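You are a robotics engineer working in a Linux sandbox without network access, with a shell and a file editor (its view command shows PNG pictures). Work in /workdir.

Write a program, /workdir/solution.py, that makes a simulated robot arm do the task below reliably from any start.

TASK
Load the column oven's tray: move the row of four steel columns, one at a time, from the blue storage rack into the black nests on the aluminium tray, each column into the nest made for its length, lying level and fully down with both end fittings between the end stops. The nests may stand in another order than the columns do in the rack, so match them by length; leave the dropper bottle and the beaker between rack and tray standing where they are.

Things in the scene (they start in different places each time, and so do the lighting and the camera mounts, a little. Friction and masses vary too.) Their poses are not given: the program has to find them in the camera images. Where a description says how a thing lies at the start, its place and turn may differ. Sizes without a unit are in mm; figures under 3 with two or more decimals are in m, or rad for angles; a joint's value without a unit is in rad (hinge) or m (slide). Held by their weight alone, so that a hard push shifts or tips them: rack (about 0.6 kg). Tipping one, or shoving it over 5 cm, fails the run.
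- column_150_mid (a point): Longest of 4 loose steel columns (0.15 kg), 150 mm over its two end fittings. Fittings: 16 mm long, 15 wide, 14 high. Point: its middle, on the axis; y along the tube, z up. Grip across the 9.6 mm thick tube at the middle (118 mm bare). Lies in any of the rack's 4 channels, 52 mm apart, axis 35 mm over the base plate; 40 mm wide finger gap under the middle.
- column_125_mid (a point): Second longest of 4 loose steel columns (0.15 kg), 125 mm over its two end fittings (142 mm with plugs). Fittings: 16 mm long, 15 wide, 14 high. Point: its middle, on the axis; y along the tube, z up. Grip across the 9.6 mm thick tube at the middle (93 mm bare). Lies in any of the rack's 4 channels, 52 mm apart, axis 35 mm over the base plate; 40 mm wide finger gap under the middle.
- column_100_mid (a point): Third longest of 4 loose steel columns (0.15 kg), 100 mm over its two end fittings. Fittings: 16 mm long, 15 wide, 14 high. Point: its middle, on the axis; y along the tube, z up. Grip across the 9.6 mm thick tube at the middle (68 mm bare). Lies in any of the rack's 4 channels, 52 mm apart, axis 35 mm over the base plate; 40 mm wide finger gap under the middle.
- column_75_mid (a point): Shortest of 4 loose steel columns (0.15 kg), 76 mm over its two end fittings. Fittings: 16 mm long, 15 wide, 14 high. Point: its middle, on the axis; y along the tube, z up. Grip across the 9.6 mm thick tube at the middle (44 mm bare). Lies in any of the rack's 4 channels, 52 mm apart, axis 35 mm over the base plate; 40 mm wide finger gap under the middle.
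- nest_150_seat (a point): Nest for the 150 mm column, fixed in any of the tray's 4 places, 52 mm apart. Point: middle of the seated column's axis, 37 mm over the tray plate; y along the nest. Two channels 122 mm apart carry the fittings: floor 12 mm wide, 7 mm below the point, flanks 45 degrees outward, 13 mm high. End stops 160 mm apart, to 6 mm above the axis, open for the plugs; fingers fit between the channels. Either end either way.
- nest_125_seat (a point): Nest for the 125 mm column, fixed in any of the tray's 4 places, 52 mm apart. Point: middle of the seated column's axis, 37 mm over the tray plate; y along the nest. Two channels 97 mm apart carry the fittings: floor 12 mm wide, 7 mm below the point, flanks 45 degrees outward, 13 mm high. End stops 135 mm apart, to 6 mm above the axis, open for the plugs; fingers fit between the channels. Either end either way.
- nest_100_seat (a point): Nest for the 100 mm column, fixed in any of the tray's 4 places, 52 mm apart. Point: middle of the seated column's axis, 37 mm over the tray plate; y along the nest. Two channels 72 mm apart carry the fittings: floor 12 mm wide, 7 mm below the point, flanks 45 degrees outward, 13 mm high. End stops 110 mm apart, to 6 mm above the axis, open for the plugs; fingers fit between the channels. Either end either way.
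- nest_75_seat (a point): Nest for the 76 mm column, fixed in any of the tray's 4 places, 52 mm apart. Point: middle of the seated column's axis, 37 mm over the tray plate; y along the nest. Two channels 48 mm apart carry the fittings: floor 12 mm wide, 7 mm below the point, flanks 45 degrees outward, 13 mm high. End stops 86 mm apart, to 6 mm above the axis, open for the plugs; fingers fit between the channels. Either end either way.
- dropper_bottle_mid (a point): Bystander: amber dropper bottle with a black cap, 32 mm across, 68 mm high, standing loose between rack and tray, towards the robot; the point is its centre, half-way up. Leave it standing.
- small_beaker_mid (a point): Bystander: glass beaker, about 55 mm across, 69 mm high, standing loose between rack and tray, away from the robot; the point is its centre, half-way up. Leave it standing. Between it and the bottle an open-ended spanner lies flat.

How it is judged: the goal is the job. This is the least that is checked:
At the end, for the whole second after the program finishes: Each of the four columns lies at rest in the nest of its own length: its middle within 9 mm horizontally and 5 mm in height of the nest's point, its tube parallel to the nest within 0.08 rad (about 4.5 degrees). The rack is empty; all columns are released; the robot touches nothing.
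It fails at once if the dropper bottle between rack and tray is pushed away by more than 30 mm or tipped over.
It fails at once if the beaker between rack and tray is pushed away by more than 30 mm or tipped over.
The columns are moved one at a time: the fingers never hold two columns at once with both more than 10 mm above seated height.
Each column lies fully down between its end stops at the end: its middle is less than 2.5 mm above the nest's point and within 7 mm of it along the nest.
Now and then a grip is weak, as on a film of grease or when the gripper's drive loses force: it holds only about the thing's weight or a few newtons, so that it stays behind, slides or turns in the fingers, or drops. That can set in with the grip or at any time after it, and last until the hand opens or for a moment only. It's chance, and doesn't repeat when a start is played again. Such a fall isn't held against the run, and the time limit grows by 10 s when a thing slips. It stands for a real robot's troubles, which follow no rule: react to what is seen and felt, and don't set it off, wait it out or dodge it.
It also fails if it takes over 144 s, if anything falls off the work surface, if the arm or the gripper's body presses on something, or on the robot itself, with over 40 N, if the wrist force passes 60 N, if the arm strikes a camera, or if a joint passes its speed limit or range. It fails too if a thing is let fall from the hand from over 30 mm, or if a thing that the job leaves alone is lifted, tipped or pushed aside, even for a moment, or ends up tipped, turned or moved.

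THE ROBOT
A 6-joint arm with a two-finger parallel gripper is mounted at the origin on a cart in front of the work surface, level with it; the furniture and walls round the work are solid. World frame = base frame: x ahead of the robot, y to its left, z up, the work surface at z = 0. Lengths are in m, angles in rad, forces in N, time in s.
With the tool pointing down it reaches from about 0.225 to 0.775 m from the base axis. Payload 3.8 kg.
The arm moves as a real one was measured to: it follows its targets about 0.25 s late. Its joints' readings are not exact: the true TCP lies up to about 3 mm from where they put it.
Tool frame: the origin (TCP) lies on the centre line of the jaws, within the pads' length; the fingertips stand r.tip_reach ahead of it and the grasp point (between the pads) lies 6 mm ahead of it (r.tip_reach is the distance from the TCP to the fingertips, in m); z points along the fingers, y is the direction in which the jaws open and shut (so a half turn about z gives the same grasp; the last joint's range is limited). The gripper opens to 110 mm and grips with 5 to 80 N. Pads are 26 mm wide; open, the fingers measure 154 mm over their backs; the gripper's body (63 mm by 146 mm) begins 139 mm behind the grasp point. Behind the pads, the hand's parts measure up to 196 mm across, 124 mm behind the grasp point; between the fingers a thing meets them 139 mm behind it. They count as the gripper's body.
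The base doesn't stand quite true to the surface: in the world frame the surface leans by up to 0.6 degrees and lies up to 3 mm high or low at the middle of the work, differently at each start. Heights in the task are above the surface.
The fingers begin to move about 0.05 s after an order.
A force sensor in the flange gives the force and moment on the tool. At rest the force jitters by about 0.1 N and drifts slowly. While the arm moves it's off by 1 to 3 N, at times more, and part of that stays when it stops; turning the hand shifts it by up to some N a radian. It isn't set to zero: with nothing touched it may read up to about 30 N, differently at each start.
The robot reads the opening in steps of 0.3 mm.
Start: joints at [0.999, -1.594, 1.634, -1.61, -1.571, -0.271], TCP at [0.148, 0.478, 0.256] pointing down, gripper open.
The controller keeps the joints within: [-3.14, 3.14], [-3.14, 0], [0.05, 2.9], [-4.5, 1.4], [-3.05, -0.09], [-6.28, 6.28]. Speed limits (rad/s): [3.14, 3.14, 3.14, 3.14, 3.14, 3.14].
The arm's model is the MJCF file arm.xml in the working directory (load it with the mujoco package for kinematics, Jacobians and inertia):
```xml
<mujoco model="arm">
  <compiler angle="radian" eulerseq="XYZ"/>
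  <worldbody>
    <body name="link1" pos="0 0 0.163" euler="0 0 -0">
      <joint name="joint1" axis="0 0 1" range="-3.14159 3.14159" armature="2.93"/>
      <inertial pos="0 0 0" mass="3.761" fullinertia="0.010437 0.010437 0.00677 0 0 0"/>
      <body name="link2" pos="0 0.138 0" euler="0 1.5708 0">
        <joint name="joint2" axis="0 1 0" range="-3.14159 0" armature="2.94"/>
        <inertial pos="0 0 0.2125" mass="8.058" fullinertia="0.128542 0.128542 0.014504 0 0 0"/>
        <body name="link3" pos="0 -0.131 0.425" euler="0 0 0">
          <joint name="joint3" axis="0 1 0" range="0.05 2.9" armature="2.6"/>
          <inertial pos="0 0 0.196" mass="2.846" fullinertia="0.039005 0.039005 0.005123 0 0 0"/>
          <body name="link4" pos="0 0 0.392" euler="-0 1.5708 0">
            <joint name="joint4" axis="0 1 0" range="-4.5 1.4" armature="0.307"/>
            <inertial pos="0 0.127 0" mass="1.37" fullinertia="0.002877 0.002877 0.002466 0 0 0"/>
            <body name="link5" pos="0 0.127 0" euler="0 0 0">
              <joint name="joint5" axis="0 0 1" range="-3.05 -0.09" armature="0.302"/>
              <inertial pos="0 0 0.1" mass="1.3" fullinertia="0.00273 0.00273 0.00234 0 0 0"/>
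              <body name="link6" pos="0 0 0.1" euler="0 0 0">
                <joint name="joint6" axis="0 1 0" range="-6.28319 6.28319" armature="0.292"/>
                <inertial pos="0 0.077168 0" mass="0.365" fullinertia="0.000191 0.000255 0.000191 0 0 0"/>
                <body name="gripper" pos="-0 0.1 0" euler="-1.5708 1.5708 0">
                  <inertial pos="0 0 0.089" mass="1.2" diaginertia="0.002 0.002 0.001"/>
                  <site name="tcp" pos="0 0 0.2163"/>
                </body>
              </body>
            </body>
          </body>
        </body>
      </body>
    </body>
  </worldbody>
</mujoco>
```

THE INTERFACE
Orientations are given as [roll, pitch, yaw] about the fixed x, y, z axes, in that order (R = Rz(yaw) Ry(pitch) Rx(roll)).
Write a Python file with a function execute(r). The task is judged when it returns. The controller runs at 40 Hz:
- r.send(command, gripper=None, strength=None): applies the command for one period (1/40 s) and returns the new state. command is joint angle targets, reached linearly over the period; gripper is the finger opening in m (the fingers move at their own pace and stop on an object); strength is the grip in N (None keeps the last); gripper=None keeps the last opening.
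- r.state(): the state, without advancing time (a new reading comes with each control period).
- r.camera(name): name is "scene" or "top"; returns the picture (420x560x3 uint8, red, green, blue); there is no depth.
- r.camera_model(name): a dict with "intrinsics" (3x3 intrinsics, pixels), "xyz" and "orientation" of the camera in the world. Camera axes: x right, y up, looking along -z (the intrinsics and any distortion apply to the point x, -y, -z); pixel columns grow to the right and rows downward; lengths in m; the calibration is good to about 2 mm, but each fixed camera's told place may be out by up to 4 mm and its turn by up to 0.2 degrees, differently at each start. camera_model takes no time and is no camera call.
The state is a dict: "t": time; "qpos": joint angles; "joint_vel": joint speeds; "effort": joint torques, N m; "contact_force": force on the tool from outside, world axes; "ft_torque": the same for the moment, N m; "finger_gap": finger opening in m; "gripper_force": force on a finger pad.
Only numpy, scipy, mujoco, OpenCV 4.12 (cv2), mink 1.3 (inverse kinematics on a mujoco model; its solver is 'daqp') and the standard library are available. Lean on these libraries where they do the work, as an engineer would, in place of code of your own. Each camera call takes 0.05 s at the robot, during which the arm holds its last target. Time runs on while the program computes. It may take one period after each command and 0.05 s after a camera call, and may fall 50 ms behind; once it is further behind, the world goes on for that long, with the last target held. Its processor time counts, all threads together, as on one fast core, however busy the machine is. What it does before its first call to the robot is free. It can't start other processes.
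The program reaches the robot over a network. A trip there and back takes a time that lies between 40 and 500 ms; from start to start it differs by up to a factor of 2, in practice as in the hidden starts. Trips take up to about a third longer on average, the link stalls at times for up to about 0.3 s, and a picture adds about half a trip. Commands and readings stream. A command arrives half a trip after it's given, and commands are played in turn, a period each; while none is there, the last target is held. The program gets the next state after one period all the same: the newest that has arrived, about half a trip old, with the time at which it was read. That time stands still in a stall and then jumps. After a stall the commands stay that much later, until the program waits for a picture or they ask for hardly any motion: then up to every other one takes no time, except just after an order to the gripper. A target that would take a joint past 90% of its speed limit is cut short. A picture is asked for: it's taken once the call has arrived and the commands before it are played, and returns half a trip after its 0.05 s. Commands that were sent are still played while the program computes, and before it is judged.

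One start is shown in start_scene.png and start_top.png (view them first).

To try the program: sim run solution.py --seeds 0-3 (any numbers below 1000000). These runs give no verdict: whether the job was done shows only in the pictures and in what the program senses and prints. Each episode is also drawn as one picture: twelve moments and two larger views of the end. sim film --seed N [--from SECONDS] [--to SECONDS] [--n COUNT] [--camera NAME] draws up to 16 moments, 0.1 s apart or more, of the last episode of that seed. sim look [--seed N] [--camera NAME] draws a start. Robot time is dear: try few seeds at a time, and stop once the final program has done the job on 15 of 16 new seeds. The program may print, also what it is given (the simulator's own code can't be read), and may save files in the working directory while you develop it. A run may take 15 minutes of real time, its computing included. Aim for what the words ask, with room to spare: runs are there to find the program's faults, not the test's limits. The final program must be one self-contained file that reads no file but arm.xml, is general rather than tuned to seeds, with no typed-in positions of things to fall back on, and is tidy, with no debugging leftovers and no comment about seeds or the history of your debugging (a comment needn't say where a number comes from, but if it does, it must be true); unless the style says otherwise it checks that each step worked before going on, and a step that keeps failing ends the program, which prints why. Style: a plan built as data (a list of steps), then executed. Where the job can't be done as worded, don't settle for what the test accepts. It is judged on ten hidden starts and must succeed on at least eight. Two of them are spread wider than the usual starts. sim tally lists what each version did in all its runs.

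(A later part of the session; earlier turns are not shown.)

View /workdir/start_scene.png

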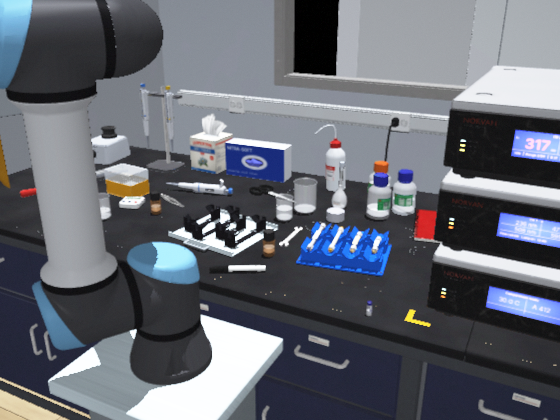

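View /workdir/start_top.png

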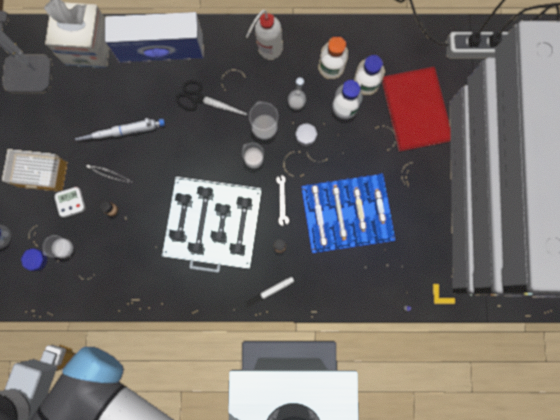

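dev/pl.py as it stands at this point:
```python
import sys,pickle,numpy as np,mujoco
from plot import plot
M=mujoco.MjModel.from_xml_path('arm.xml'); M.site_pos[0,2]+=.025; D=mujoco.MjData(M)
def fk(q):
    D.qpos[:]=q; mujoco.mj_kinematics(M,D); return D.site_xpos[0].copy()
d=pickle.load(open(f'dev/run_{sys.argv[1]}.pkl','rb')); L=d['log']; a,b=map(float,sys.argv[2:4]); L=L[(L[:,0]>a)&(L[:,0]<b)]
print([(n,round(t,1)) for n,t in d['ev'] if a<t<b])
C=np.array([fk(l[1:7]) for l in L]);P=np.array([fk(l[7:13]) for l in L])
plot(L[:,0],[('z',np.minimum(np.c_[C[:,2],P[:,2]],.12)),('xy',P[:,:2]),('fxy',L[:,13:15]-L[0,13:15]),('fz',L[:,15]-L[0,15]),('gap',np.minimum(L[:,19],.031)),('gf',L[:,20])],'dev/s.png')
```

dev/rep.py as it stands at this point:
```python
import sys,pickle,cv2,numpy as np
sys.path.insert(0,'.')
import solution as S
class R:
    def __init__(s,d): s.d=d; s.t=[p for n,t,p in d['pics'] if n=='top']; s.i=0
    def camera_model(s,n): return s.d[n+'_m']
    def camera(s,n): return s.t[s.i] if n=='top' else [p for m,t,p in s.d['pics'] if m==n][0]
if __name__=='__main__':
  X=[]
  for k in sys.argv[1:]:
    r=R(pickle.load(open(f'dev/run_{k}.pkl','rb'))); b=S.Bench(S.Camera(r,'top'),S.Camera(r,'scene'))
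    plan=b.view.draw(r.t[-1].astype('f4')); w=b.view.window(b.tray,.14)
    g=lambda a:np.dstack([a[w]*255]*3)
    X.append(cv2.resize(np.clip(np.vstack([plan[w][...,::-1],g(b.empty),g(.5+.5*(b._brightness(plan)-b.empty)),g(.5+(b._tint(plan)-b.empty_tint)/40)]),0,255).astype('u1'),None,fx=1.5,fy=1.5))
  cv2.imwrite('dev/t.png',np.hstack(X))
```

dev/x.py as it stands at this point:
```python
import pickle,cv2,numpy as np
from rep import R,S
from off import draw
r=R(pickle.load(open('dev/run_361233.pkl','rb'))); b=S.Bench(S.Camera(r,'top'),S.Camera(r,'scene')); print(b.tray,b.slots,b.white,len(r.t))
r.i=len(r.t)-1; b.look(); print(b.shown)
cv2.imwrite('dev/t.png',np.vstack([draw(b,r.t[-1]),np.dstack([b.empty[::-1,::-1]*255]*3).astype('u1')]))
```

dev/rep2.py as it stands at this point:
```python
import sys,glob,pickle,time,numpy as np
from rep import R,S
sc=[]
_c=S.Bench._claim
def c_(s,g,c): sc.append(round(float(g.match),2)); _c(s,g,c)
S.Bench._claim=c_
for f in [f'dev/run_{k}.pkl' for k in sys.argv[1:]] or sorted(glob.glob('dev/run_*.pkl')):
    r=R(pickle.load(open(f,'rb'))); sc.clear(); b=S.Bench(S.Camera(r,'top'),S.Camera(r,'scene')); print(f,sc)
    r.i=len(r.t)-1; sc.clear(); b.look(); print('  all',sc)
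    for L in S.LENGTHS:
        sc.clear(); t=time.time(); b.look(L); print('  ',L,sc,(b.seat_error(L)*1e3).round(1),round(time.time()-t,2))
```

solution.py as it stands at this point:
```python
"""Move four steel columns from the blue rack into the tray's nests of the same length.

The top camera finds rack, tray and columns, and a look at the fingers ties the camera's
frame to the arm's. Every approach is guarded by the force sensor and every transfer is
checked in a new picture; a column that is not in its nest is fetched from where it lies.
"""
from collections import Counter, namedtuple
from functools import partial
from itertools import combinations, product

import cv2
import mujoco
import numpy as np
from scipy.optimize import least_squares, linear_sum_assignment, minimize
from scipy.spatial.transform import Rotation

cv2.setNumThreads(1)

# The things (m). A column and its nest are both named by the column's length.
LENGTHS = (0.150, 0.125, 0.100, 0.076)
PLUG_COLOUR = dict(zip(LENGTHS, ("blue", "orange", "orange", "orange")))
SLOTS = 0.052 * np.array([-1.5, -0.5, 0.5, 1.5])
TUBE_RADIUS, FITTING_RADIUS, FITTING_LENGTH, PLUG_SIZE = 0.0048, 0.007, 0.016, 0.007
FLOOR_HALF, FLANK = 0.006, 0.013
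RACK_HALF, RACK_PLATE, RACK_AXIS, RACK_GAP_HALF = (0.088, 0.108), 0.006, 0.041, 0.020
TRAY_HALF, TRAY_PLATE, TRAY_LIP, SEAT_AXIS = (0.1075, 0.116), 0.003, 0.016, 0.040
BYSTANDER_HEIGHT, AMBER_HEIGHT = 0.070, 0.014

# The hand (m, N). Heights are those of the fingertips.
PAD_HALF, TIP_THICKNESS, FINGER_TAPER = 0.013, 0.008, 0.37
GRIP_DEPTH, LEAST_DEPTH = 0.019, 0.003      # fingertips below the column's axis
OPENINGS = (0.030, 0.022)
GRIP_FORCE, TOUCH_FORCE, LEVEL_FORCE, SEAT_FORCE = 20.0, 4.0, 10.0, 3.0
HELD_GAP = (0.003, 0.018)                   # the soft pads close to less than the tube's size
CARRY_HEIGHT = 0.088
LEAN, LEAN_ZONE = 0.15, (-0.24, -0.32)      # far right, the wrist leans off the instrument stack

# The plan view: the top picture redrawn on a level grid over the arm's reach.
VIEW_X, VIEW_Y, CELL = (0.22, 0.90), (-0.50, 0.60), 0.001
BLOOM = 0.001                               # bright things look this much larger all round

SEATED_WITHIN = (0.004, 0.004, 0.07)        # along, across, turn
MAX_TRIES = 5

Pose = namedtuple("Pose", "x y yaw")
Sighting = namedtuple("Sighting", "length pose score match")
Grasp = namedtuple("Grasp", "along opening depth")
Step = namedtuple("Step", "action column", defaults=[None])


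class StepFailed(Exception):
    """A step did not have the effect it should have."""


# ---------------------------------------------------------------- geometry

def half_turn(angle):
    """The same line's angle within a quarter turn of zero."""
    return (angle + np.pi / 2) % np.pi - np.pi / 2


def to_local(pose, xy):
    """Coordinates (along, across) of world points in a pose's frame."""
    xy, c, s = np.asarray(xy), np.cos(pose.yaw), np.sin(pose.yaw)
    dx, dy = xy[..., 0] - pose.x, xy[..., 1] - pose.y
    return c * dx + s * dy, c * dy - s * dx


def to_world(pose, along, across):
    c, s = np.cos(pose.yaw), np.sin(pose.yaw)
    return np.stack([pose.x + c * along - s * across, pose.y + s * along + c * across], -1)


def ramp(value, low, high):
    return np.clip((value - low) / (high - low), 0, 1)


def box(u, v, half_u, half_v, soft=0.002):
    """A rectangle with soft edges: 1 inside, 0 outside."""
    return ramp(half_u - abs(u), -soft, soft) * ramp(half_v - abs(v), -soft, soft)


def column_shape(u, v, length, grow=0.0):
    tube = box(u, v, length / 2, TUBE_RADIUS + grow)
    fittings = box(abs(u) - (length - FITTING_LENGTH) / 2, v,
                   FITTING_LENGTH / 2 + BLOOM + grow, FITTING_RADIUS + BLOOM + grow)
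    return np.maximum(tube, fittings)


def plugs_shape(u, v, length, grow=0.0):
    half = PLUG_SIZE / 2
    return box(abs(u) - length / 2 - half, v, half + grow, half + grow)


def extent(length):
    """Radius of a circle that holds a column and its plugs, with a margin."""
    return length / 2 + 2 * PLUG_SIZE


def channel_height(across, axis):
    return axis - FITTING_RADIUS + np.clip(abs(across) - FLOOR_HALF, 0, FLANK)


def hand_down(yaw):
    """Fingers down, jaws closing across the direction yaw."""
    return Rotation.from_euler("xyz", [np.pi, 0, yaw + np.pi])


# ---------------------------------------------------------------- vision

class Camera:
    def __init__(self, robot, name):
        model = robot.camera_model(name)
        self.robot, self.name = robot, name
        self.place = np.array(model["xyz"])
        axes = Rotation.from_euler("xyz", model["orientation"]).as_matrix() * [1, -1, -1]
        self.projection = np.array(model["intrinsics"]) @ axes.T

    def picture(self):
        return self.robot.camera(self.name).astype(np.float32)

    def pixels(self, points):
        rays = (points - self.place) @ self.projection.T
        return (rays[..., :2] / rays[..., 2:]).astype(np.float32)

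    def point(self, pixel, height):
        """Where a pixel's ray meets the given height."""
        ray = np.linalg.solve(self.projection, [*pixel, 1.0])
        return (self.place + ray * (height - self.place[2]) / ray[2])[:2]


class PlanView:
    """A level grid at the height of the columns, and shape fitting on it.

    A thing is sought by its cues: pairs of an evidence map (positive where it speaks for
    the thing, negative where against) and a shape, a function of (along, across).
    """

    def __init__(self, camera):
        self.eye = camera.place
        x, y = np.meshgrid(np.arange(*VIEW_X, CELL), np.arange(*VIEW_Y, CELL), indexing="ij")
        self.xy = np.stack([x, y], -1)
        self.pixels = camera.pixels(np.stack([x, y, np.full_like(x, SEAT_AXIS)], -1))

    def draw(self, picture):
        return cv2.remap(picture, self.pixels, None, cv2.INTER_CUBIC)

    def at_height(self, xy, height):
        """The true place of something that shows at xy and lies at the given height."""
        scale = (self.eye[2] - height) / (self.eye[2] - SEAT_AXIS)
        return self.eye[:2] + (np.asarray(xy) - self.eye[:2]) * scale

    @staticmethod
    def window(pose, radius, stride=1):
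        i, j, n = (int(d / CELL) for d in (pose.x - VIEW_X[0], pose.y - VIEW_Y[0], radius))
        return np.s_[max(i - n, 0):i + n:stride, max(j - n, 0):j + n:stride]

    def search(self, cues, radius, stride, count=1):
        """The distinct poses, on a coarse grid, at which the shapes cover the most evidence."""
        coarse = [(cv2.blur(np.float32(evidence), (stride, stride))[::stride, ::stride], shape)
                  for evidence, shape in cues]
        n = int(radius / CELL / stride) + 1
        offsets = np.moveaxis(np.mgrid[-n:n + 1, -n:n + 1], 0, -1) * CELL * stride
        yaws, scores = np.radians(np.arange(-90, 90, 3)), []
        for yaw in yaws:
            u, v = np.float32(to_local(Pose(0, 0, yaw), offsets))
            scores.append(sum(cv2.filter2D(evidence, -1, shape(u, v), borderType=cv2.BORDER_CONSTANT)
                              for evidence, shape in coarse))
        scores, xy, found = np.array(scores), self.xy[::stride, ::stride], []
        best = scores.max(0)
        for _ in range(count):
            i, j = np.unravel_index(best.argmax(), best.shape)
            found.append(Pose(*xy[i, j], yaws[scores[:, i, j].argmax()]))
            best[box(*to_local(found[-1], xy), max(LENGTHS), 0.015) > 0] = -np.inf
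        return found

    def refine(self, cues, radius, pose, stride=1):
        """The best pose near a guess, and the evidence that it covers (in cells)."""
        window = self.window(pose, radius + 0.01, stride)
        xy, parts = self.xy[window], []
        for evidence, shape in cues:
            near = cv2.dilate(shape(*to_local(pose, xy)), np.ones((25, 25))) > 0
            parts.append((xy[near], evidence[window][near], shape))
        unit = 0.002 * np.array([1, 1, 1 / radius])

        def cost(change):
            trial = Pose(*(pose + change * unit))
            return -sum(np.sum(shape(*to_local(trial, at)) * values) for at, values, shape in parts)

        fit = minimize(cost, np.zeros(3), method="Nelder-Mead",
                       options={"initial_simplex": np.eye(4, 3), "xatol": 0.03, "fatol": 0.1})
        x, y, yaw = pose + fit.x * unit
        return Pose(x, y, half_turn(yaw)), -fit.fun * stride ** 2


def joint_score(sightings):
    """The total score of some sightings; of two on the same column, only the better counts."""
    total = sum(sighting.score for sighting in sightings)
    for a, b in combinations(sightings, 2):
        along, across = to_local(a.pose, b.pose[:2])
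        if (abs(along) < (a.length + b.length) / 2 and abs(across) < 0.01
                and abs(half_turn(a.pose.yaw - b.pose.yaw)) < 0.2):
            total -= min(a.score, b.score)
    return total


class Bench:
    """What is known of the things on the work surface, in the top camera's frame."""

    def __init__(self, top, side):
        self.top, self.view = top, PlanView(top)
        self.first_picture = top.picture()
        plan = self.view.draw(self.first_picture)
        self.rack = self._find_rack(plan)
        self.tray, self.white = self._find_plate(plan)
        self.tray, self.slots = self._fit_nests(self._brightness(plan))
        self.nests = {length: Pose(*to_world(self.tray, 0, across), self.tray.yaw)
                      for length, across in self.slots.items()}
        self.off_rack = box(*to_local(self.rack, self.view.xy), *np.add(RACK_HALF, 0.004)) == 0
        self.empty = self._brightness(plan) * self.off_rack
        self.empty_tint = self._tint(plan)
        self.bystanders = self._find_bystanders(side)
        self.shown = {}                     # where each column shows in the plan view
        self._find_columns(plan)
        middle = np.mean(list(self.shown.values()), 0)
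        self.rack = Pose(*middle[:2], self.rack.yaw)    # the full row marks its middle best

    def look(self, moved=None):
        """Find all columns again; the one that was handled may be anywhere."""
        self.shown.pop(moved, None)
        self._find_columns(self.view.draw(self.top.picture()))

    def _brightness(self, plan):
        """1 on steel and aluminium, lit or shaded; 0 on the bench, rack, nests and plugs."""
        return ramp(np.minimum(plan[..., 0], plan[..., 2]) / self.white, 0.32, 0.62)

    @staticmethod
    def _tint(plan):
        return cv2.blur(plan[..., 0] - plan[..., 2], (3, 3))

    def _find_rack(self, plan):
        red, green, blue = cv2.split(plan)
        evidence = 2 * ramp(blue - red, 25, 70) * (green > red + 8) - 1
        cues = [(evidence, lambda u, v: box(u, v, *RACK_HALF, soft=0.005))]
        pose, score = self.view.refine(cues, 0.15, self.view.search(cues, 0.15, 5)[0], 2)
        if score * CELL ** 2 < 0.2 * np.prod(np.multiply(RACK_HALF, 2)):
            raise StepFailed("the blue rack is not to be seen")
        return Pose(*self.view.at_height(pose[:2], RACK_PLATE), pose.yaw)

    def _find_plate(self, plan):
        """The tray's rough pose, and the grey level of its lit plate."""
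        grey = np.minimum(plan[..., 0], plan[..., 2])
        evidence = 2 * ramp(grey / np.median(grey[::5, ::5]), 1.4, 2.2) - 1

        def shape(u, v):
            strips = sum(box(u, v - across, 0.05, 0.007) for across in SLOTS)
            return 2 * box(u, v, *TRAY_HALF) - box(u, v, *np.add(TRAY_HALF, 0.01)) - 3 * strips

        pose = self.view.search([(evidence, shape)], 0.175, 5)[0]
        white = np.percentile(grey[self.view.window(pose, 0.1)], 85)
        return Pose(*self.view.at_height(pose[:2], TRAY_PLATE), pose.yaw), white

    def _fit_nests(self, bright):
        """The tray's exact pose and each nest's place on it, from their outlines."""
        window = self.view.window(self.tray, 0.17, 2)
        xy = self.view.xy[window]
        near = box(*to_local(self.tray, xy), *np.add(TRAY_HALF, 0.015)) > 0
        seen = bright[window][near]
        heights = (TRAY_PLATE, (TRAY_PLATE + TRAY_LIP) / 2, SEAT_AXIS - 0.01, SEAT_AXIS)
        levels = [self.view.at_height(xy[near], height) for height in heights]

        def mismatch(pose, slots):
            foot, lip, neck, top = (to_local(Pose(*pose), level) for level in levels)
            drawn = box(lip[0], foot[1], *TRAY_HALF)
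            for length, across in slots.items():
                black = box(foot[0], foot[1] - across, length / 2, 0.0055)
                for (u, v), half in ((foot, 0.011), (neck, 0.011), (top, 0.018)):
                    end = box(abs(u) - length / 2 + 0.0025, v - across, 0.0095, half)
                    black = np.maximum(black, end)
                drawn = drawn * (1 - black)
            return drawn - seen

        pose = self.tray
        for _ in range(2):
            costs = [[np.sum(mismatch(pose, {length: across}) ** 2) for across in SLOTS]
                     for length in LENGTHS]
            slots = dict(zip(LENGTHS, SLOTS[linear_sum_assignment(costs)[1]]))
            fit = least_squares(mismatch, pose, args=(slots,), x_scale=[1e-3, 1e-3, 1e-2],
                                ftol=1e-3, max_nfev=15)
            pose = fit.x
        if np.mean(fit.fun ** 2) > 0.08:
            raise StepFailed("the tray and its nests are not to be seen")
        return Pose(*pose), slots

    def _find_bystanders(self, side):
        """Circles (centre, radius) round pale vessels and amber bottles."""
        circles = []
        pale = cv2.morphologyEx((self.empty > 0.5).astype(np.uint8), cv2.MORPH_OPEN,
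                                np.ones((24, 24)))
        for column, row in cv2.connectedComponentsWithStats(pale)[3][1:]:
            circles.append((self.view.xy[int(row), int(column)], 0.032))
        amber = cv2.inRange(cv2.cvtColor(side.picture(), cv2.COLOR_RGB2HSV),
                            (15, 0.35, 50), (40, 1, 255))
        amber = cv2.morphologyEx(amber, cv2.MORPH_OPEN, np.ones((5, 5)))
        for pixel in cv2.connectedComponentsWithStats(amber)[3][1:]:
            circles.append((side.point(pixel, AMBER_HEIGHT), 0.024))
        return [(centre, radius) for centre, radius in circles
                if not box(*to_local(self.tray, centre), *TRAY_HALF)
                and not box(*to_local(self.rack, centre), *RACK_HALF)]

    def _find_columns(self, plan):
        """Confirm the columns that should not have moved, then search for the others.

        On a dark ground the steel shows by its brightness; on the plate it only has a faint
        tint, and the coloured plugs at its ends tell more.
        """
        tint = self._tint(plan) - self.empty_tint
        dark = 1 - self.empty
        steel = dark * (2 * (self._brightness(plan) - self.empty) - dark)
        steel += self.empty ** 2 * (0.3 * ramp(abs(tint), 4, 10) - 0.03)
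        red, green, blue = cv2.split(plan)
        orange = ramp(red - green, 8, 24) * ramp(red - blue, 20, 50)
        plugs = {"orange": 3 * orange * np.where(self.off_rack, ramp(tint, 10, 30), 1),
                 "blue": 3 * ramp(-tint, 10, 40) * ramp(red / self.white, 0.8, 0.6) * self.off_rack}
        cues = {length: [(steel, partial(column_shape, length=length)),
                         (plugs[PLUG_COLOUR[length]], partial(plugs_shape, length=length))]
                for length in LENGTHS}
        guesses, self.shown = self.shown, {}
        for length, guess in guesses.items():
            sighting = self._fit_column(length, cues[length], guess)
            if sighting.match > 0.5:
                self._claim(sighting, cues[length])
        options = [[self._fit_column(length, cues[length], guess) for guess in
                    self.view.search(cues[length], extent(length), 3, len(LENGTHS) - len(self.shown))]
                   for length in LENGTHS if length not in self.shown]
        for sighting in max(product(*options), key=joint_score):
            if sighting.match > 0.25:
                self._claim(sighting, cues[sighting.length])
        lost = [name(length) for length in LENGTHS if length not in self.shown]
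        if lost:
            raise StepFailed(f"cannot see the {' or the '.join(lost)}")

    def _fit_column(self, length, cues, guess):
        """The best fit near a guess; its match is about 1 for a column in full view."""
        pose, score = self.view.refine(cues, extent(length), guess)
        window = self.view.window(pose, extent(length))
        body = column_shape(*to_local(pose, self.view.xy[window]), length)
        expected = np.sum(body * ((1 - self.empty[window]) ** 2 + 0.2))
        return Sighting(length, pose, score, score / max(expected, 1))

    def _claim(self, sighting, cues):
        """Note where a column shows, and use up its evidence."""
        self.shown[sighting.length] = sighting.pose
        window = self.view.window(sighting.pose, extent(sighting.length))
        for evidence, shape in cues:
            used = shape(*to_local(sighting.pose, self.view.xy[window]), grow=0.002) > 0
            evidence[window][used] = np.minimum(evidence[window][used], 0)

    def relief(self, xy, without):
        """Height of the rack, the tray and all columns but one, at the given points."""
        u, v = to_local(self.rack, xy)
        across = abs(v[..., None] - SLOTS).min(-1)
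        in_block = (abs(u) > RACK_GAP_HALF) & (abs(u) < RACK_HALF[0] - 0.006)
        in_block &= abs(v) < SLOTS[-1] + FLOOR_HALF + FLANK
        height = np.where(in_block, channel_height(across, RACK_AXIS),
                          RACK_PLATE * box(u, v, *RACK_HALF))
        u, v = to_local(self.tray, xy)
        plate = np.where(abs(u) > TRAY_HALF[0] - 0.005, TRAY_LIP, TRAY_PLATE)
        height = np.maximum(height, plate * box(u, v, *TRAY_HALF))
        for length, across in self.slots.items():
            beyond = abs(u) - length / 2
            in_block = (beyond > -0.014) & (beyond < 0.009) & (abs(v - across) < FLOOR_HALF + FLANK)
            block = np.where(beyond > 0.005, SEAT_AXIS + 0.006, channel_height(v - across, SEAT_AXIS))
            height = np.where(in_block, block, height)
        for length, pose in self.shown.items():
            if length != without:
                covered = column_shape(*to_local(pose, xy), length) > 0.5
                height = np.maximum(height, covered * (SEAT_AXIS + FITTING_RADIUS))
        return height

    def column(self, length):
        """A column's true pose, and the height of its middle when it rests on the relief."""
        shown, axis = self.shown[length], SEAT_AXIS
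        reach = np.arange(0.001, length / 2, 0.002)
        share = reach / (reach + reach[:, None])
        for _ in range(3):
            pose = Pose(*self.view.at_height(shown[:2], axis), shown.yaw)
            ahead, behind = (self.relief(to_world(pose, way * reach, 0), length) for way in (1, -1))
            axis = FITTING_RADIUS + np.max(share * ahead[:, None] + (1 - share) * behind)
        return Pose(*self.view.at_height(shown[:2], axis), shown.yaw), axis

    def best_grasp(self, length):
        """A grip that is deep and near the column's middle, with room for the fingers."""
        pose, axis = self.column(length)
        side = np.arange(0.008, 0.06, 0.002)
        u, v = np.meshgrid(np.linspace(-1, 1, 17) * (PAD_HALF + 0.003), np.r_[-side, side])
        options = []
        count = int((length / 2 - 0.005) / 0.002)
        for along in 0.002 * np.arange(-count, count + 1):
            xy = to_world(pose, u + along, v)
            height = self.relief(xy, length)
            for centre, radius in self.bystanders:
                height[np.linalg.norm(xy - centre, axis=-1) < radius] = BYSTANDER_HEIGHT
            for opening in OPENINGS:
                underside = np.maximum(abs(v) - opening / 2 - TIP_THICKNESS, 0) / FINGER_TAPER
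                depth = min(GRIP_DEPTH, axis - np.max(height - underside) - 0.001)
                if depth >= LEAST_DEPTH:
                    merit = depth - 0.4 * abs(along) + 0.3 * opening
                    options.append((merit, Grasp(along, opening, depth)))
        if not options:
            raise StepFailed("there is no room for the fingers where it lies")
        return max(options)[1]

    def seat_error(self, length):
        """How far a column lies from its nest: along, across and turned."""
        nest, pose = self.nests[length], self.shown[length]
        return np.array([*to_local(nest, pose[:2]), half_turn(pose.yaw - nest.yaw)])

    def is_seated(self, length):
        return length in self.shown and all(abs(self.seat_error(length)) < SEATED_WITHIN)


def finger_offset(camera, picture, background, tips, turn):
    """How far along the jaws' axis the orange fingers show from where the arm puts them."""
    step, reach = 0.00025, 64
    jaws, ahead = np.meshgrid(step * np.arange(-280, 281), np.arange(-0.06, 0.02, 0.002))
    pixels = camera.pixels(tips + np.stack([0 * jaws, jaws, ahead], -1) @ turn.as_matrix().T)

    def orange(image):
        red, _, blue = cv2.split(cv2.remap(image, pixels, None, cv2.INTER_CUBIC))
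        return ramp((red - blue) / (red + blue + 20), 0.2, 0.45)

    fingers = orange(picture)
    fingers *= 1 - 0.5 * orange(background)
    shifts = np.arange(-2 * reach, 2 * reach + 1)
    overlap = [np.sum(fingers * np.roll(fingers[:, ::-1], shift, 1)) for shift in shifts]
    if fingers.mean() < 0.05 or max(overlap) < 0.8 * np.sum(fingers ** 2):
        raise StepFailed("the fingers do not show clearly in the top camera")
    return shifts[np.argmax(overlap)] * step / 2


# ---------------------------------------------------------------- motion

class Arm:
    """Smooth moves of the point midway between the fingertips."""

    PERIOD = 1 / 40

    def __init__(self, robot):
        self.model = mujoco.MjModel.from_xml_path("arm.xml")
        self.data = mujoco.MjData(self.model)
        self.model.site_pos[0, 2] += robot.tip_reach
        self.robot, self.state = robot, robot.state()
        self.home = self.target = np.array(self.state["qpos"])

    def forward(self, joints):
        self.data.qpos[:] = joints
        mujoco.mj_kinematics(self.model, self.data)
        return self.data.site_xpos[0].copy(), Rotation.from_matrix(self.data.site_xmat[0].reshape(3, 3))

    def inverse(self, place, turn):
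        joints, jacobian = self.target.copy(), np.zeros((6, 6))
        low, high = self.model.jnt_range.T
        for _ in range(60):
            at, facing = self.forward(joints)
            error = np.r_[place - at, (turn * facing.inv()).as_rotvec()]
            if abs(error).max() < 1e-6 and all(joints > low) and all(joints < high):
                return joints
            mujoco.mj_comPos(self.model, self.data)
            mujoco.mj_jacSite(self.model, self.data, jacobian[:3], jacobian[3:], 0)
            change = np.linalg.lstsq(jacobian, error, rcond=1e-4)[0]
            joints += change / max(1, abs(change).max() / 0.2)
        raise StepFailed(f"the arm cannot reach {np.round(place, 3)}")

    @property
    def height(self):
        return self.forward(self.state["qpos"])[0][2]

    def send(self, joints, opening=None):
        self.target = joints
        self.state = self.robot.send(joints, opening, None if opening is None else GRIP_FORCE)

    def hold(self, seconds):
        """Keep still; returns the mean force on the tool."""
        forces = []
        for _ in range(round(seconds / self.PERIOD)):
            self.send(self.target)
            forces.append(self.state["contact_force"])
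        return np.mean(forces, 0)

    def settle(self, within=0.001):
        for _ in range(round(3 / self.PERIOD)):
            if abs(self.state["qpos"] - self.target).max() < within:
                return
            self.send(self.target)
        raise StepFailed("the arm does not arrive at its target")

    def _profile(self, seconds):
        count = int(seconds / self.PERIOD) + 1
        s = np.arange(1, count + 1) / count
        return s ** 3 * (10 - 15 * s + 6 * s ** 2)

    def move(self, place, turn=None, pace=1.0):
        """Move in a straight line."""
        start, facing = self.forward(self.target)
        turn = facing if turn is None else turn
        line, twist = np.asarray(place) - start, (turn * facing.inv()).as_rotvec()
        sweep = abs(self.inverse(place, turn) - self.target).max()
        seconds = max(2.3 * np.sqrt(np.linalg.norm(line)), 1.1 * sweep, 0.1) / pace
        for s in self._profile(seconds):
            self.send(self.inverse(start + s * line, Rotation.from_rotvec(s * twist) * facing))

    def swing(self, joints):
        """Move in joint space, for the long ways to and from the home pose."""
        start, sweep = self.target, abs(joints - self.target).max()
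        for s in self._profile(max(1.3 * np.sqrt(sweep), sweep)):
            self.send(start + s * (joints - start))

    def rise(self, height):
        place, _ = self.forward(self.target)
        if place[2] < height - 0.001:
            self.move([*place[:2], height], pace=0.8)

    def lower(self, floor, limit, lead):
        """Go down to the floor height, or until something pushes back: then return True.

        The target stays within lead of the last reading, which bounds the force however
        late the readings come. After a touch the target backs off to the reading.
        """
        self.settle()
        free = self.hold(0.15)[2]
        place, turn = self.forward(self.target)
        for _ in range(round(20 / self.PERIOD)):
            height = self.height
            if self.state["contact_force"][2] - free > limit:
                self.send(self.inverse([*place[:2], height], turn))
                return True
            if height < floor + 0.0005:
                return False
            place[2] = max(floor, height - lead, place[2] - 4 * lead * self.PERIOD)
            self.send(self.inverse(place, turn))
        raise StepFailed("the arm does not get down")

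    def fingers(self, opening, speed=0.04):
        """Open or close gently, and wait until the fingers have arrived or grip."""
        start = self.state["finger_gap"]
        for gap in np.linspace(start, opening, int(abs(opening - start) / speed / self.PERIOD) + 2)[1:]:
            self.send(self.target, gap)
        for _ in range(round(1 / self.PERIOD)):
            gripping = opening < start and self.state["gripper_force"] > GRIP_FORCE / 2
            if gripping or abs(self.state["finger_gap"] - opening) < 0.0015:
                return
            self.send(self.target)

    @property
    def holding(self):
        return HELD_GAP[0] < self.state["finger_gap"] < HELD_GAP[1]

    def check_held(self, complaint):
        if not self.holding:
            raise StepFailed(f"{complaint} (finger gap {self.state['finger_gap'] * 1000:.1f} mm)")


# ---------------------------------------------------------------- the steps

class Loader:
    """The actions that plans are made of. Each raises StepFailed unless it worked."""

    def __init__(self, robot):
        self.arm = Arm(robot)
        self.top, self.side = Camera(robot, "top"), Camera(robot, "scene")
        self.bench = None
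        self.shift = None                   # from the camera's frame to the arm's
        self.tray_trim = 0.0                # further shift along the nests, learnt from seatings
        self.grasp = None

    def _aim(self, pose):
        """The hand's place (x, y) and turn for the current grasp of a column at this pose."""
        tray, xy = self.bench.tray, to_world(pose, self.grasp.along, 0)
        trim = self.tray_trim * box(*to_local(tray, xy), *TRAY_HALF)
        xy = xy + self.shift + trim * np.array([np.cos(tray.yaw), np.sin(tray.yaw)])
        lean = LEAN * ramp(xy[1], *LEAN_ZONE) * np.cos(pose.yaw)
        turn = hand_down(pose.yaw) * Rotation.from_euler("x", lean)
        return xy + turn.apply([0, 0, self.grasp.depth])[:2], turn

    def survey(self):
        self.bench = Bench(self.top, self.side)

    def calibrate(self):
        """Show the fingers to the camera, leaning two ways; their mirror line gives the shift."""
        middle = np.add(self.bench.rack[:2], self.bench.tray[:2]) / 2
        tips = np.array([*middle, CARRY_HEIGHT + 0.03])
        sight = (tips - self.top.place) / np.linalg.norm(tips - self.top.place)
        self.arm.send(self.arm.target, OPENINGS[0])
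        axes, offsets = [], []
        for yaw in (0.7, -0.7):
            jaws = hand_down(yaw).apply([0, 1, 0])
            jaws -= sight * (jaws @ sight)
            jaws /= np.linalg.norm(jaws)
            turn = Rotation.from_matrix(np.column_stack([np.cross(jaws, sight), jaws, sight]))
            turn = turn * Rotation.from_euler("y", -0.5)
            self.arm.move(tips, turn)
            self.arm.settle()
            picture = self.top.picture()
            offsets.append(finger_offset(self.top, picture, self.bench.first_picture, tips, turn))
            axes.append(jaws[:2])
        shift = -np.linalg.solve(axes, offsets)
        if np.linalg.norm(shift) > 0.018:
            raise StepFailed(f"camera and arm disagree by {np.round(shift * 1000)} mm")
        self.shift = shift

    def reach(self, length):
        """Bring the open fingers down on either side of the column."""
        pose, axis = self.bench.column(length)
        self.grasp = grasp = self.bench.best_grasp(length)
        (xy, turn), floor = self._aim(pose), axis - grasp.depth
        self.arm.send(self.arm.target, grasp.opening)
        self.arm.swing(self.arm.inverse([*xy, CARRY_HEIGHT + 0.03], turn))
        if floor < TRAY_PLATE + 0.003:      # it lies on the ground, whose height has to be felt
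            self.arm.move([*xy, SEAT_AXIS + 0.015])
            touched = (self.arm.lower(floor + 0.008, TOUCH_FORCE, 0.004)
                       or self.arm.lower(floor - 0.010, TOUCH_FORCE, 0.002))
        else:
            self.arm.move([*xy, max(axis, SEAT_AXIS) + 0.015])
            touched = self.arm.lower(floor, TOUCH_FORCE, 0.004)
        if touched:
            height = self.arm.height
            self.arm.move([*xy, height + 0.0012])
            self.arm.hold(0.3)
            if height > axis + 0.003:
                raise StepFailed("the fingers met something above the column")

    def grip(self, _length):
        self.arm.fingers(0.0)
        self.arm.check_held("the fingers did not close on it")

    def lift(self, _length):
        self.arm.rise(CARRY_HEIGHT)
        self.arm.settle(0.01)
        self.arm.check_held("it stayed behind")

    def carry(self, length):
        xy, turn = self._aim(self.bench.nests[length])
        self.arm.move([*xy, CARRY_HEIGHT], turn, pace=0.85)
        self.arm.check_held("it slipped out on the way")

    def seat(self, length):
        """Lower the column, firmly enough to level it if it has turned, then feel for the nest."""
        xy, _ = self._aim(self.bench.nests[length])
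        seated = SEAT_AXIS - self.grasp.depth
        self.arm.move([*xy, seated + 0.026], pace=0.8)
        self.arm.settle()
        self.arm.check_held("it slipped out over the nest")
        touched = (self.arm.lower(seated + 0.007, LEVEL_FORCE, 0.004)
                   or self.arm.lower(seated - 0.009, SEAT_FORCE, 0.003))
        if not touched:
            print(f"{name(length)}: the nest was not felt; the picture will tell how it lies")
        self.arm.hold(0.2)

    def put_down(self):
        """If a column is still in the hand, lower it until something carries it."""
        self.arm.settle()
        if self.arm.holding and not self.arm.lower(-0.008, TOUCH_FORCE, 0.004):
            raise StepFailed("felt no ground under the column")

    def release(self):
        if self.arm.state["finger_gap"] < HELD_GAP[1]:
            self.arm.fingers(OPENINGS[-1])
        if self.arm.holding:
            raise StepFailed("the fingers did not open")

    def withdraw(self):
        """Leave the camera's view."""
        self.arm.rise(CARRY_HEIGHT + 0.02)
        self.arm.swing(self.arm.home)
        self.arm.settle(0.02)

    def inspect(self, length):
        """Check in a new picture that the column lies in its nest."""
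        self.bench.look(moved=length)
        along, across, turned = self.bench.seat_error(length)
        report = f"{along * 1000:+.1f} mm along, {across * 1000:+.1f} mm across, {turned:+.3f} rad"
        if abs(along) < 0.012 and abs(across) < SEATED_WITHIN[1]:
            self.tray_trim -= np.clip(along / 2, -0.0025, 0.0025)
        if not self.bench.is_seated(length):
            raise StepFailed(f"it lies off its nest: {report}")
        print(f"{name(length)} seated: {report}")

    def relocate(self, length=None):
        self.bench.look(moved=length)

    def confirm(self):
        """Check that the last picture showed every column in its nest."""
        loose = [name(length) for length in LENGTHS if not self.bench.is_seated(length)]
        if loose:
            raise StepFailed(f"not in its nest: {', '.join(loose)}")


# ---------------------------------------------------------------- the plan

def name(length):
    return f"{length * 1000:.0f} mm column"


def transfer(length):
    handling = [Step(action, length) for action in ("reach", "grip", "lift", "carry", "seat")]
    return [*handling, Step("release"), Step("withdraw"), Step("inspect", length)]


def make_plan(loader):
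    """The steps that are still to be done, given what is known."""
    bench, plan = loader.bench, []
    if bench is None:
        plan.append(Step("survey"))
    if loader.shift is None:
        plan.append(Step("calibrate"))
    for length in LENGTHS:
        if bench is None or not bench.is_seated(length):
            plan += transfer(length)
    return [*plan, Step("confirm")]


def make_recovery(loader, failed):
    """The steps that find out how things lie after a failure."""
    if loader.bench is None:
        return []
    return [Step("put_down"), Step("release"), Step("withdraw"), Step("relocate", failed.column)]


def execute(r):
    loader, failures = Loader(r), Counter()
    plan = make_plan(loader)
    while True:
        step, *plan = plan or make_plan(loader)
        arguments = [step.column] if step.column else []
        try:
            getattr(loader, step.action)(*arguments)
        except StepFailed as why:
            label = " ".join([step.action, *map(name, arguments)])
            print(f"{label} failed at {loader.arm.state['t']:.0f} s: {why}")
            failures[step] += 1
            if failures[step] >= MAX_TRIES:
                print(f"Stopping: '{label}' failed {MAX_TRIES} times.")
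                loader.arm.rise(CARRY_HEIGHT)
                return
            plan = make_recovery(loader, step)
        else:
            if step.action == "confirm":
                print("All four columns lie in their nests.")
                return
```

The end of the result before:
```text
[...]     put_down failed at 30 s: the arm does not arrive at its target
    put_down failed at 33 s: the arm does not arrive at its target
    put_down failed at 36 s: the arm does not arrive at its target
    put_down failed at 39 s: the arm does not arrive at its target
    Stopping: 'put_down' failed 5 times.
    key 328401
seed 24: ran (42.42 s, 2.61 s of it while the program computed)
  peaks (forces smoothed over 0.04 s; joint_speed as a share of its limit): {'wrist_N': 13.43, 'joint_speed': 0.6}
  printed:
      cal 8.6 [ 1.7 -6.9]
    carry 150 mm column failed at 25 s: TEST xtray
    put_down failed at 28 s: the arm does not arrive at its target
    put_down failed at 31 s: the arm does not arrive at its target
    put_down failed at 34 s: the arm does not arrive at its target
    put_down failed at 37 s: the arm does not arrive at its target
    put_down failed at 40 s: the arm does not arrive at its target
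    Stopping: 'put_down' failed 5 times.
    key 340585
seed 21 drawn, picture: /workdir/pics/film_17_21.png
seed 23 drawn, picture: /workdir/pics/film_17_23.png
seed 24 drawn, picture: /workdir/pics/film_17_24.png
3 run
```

```bash
cd /workdir; python3 dev/pl.py 340585 17 29; cp dev/s.png dev/a.png; python3 dev/pl.py 328401 17 29; cat > dev/x.py <<'E'
import pickle,cv2,numpy as np
from rep import R,S
r=R(pickle.load(open('dev/run_361233.pkl','rb')))
a=np.hstack([cv2.resize(cv2.imread(f'dev/{n}.png'),(900,700),interpolation=cv2.INTER_AREA) for n in 'as'])
b=np.hstack([cv2.resize(cv2.imread(f'pics/film_17_{n}.png')[800:1000,750:1110],(900,500)) for n in (24,23)])
c=np.hstack([cv2.resize(r.t[i][140:290,140:410,::-1],(900,500),interpolation=cv2.INTER_CUBIC) for i in (3,6)])
cv2.imwrite('dev/t.png',np.vstack([a,b,c]))
E
python3 dev/x.py
```

View /workdir/dev/t.png

```text
[('lift', 17.7), ('carry', 25.1)]
[('grip', 17.7), ('lift', 19.0), ('carry', 23.8)]
```

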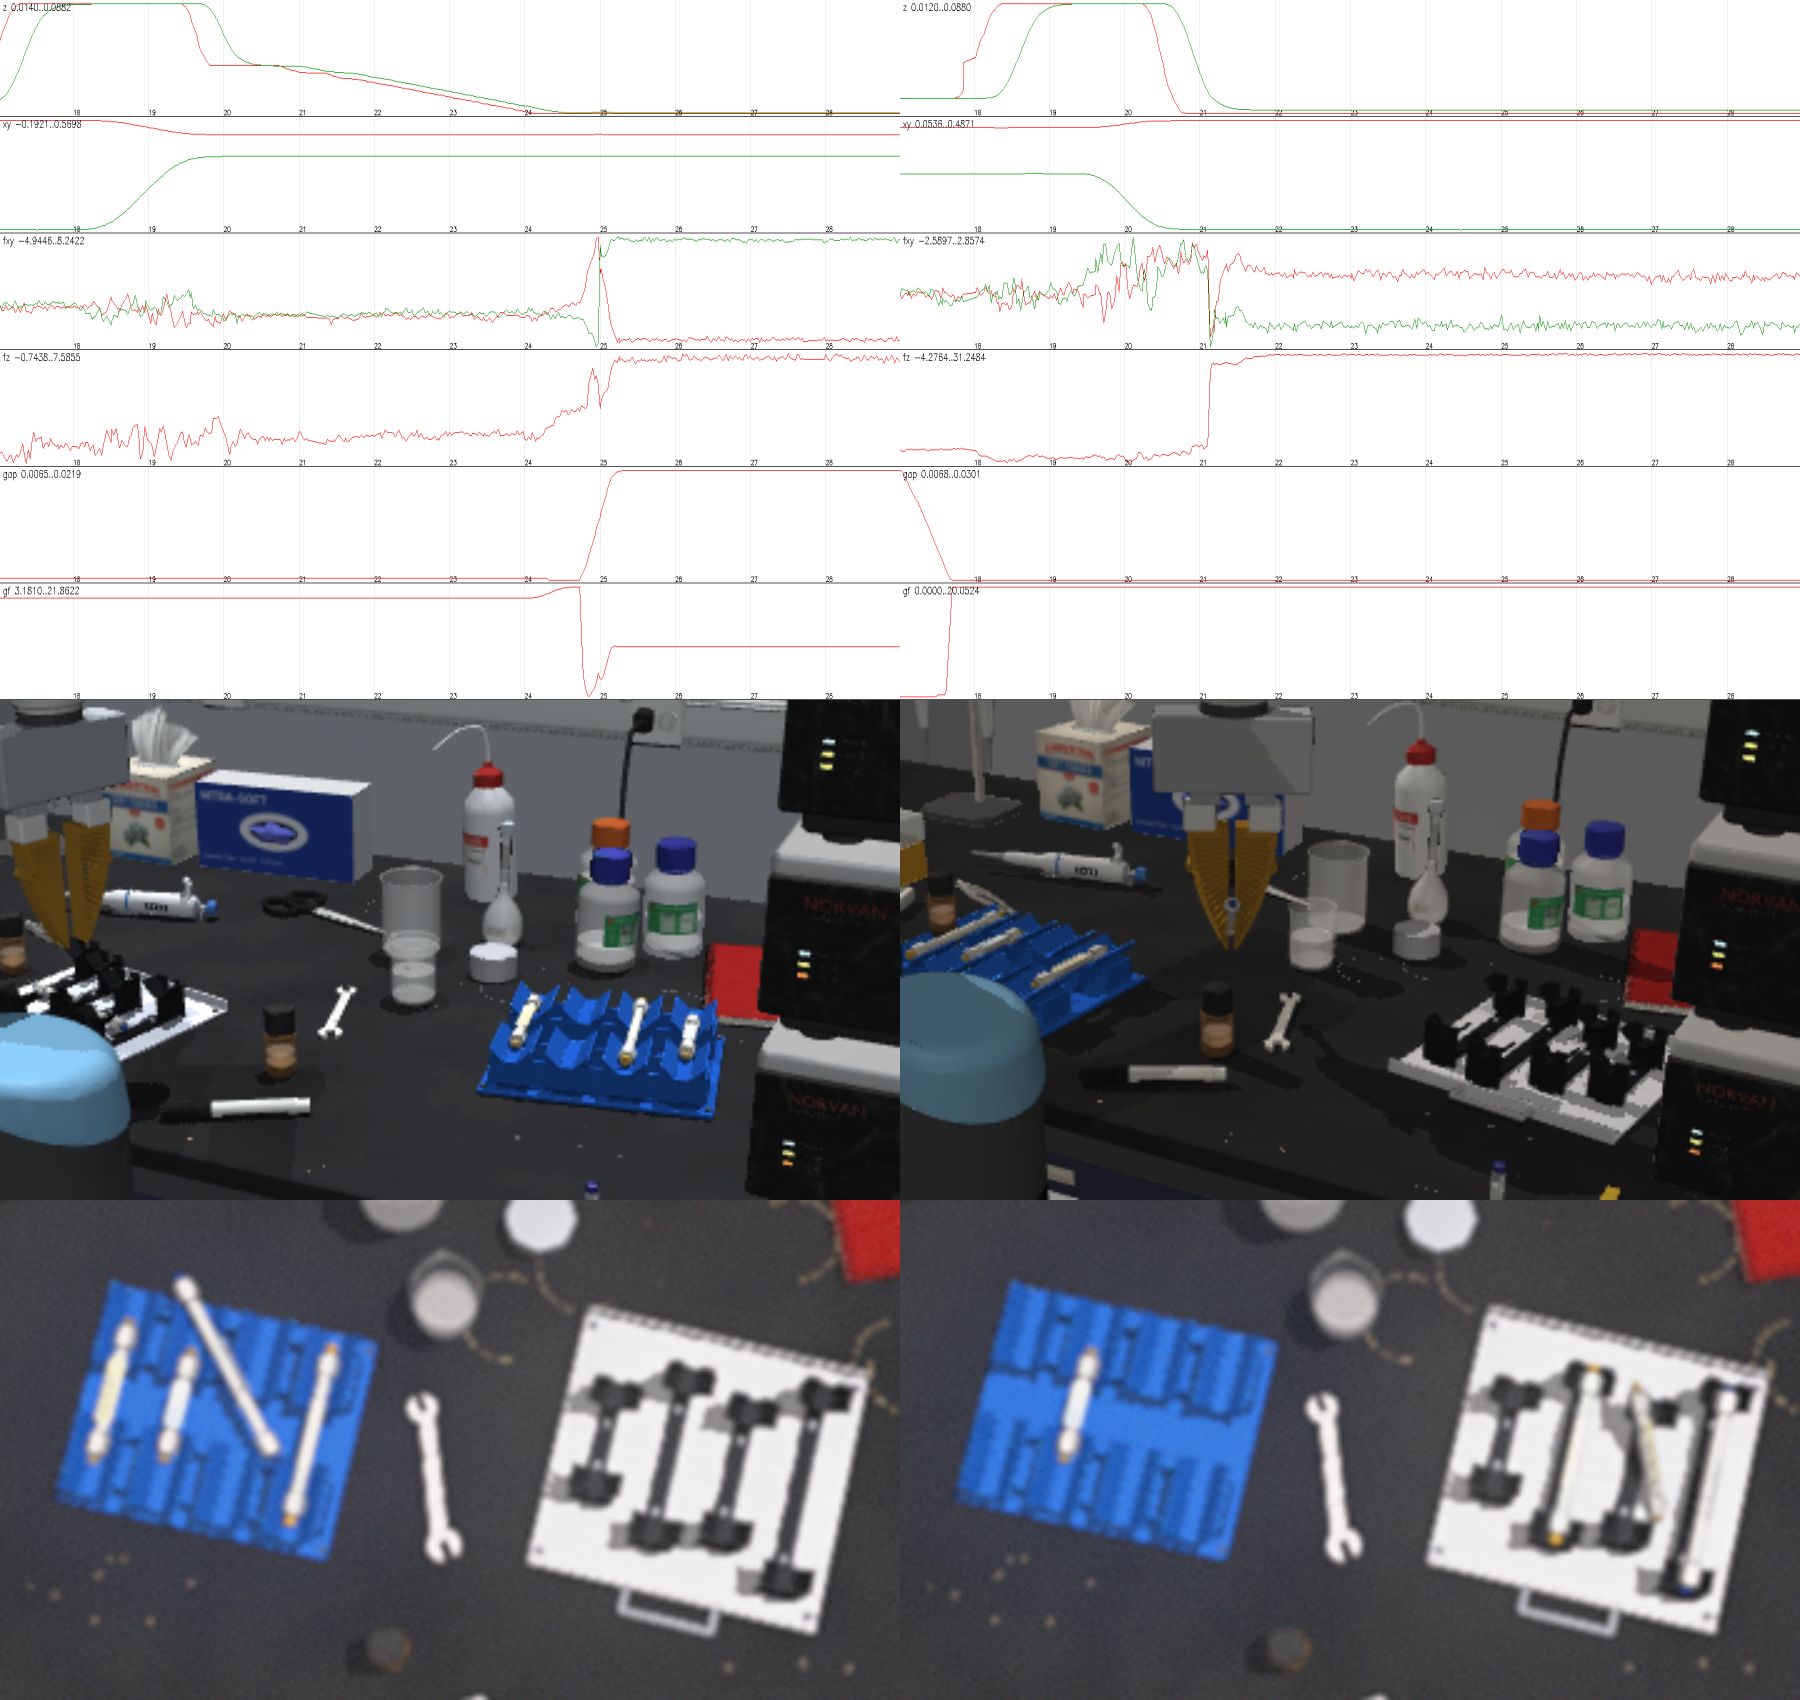

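```bash
cd /workdir; python3 - <<'E'
s=open('solution.py').read()
def rep(a,b):
    global s
    assert s.count(a)==1,a
    s=s.replace(a,b)
def between(a,b,new):
    global s
    i=s.index(a); j=s.index(b,i); s=s[:i]+new+s[j:]
between("    def settle(","    def _profile",'''    def settle(self, within=0.002):
        """Wait for the arm to arrive. If something holds it back, yield and return False."""
        deadline = self.robot.state()["t"] + 2.0
        while abs(self.state["qpos"] - self.target).max() > within:
            if self.state["t"] > deadline:
                self.move(*self.forward(self.state["qpos"]))
                return False
            self.send(self.target)
        return True

    def arrive(self, within):
        if not self.settle(within):
            raise StepFailed("something holds the arm back")

''')
between("    def lower(","    def fingers",'''    def lower(self, *stretches):
        """Go down stretch by stretch, or until something pushes back: then return True.

        A stretch is (floor height, force limit, lead). The target stays within the lead of
        the last reading, which bounds the force however late the readings come.
        """
        if not self.settle():
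            return True
        free = self.hold(0.2)[2]
        place, turn = self.forward(self.target)
        for floor, limit, lead in stretches:
            lowest, since = self.height, self.state["t"]
            while (height := self.height) > floor + 0.0005:
                if height < lowest - 0.0005:
                    lowest, since = height, self.state["t"]
                if self.state["contact_force"][2] - free > limit or self.state["t"] > since + 2:
                    self.send(self.inverse([*place[:2], height], turn))
                    return True
                wanted = max(stretches[-1][0], height - lead)
                place[2] = np.clip(wanted, place[2] - 4 * lead * self.PERIOD, place[2])
                self.send(self.inverse(place, turn))
        return False

''')
rep("""            self.arm.settle()
            picture""","""            self.arm.arrive(0.001)
            picture""")
between("        if floor < TRAY_PLATE + 0.003","        if touched:",'''        self.arm.move([*xy, max(axis, SEAT_AXIS) + 0.015])
        if floor < 0.010:                   # it lies on the ground, whose height has to be felt
            touched = self.arm.lower((floor + 0.008, TOUCH_FORCE, 0.004),
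                                     (floor - 0.010, TOUCH_FORCE, 0.0025))
        else:
            touched = self.arm.lower((floor, TOUCH_FORCE, 0.004))
''')
rep("            if height > axis + 0.003:","            if height > axis + 0.008:")
rep("self.arm.settle(0.01)","self.arm.arrive(0.01)")
rep("self.arm.settle(0.02)","self.arm.arrive(0.02)")
between("        self.arm.settle()\n        self.arm.check_held(\"it slipped out over","        if not touched:",'''        self.arm.check_held("it slipped out over the nest")
        touched = self.arm.lower((seated + 0.007, LEVEL_FORCE, 0.004),
                                 (seated - 0.009, SEAT_FORCE, 0.0025))
''')
rep("""        self.arm.settle()
        if self.arm.holding and not self.arm.lower(-0.008, TOUCH_FORCE, 0.004):
""","""        aloft = self.arm.settle() and self.arm.holding
        if aloft and not self.arm.lower((-0.008, TOUCH_FORCE, 0.004)):
""")
# flat clutter
rep("BYSTANDER_HEIGHT, AMBER_HEIGHT = 0.070, 0.014","BYSTANDER_HEIGHT, AMBER_HEIGHT, CLUTTER_HEIGHT = 0.070, 0.014, 0.007")
rep('''"""Height of the rack, the tray and all columns but one, at the given points."""''','''"""Height of the rack, the tray, flat clutter and all columns but one, at some points."""''')
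rep("""        height = np.maximum(height, plate * box(u, v, *TRAY_HALF))
""","""        clutter = CLUTTER_HEIGHT * (self.view.sample(self.empty, xy, CLUTTER_HEIGHT) > 0.5)
        height = np.maximum(height, np.where(box(u, v, *TRAY_HALF) > 0, plate, clutter))
""")
rep("""    @staticmethod
    def window""",'''    def sample(self, image, xy, height):
        """What a plan image shows of points that lie at the given height."""
        scale = (self.eye[2] - SEAT_AXIS) / (self.eye[2] - height)
        cells = (self.eye[:2] + (xy - self.eye[:2]) * scale - self.xy[0, 0]) / CELL
        return map_coordinates(image, np.moveaxis(cells, -1, 0), order=0)

    @staticmethod
    def window''')
rep("from scipy.optimize","from scipy.ndimage import map_coordinates\nfrom scipy.optimize")
# crop the search
between("        coarse = [(cv2.blur","        offsets = np.moveaxis",'''        n = int(radius / CELL / stride) + 1
        maps = [cv2.blur(np.float32(evidence), (stride, stride))[::stride, ::stride]
                for evidence, _ in cues]
        j, i, width, height = cv2.boundingRect(np.uint8(sum(maps) > 0.7))
        area = np.s_[max(i - n, 0):i + height + n, max(j - n, 0):j + width + n]
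        coarse = [(evidence[area].copy(), shape) for evidence, (_, shape) in zip(maps, cues)]
''')
rep("self.xy[::stride, ::stride], []","self.xy[::stride, ::stride][area], []")
open('solution.py','w').write(s)
s=open('dev/odd.py').read()
rep(".012 if",".018 if")
open('dev/odd.py','w').write(s)
E
python3 dev/rep2.py 342743 361233 360349
cat solution.py dev/odd.py dev/wrap.py > stress.py; sim run stress.py --seeds 23,24
```

```text
dev/run_342743.pkl [0.79, 0.92, 0.81, 0.81]
  all [0.76, 0.99, 0.97, 0.88]
   0.15 [0.99, 0.97, 0.88, 0.76] [1.6 0.6 2. ] 0.32
   0.125 [0.97, 0.88, 0.76, 0.99] [ 0.7 -0.4  4.5] 0.27
   0.1 [0.88, 0.76, 0.99, 0.97] [ 0.2 -0.9  9.2] 0.24
   0.076 [0.76, 0.99, 0.97, 0.88] [-1.1  0.3  1.7] 0.23
dev/run_361233.pkl [0.78, 0.89, 0.79, 0.77]
  all [0.65, 0.84, 0.8, 0.79]
   0.15 [0.84, 0.8, 0.79, 0.65] [-1.3 -1.6  4.7] 0.33
   0.125 [0.8, 0.79, 0.65, 0.84] [ 1.8 -0.8 -1.8] 0.28
   0.1 [0.79, 0.65, 0.84, 0.8] [ 2.9 -2.   1.1] 0.26
   0.076 [0.65, 0.84, 0.8, 0.79] [-0.3 -0.5  8.4] 0.23
dev/run_360349.pkl [0.79, 0.9, 0.84, 0.84]
  all [0.76, 0.83, 0.9, 0.85]
   0.15 [0.83, 0.9, 0.85, 0.76] [-0.2  0.4  1.4] 0.31
   0.125 [0.9, 0.85, 0.76, 0.83] [-0.8 -0.   1. ] 0.28
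   0.1 [0.85, 0.76, 0.83, 0.9] [-0.5 -0.2  3. ] 0.24
   0.076 [0.76, 0.83, 0.9, 0.85] [-0.7 -1.  -5.5] 0.23
seed 23: ran (140.22 s, 3.71 s of it while the program computed)
  peaks (forces smoothed over 0.04 s; joint_speed as a share of its limit): {'wrist_N': 39.97, 'joint_speed': 0.63}
  printed:
      cal 7.3 [-3.5  0.8]
    lift 150 mm column failed at 17 s: it stayed behind (finger gap 0.6 mm)
    carry 150 mm column failed at 35 s: TEST bench
      grip t=50.5 z=2.6 gap=6.5 [ 6. 30.  6.] | seat t=57.9 z=38.1
    150 mm column seated: -0.5 mm along, -0.0 mm across, -0.000 rad
    carry 125 mm column failed at 75 s: TEST stop
      grip t=87.5 z=27.6 gap=6.0 [ 0. 30. 19.] | seat t=93.5 z=25.8
    125 mm column seated: +1.6 mm along, +0.2 mm across, +0.006 rad
      grip t=106.3 z=22.0 gap=6.5 [ 0. 30. 19.] | seat t=114.0 z=25.1
    100 mm column seated: +0.3 mm along, -0.9 mm across, +0.001 rad
      grip t=126.7 z=22.0 gap=6.0 [ 0. 30. 19.] | seat t=134.5 z=25.9
    76 mm column seated: -0.6 mm along, -0.9 mm across, -0.005 rad
    All four columns lie in their nests.
    key 328401
seed 24: stopped at 18.84 s: the program stopped with an error, or used up its computing time (18.84 s, 0.9 s of it while the program computed)
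  peaks (forces smoothed over 0.04 s; joint_speed as a share of its limit): {'wrist_N': 2.65, 'joint_speed': 0.6}
  printed:
    Traceback (most recent call last):
      File "/workdir/stress.py", line 813, in execute
        try: _execute(P())
             ~~~~~~~~^^^^^
      File "/workdir/stress.py", line 756, in execute
        getattr(loader, step.action)(*arguments)
        ~~~~~~~~~~~~~~~~~~~~~~~~~~~~^^^^^^^^^^^^
      File "/workdir/stress.py", line 805, in g
        try: return f(self,*a)
                    ~^^^^^^^^^
      File "/workdir/stress.py", line 785, in carry
        if w[0]=='xtray': self.arm.lower(.014,4,.004)
                          ~~~~~~~~~~~~~~^^^^^^^^^^^^^
      File "/workdir/stress.py", line 552, in lower
        for floor, limit, lead in stretches:
            ^^^^^^^^^^^^^^^^^^
    TypeError: cannot unpack non-iterable float object
      cal 6.7 [ 1.7 -6.9]
    key 340585
seed 23 drawn, picture: /workdir/pics/film_19_23.png
seed 24 drawn, picture: /workdir/pics/film_19_24.png
2 run
```

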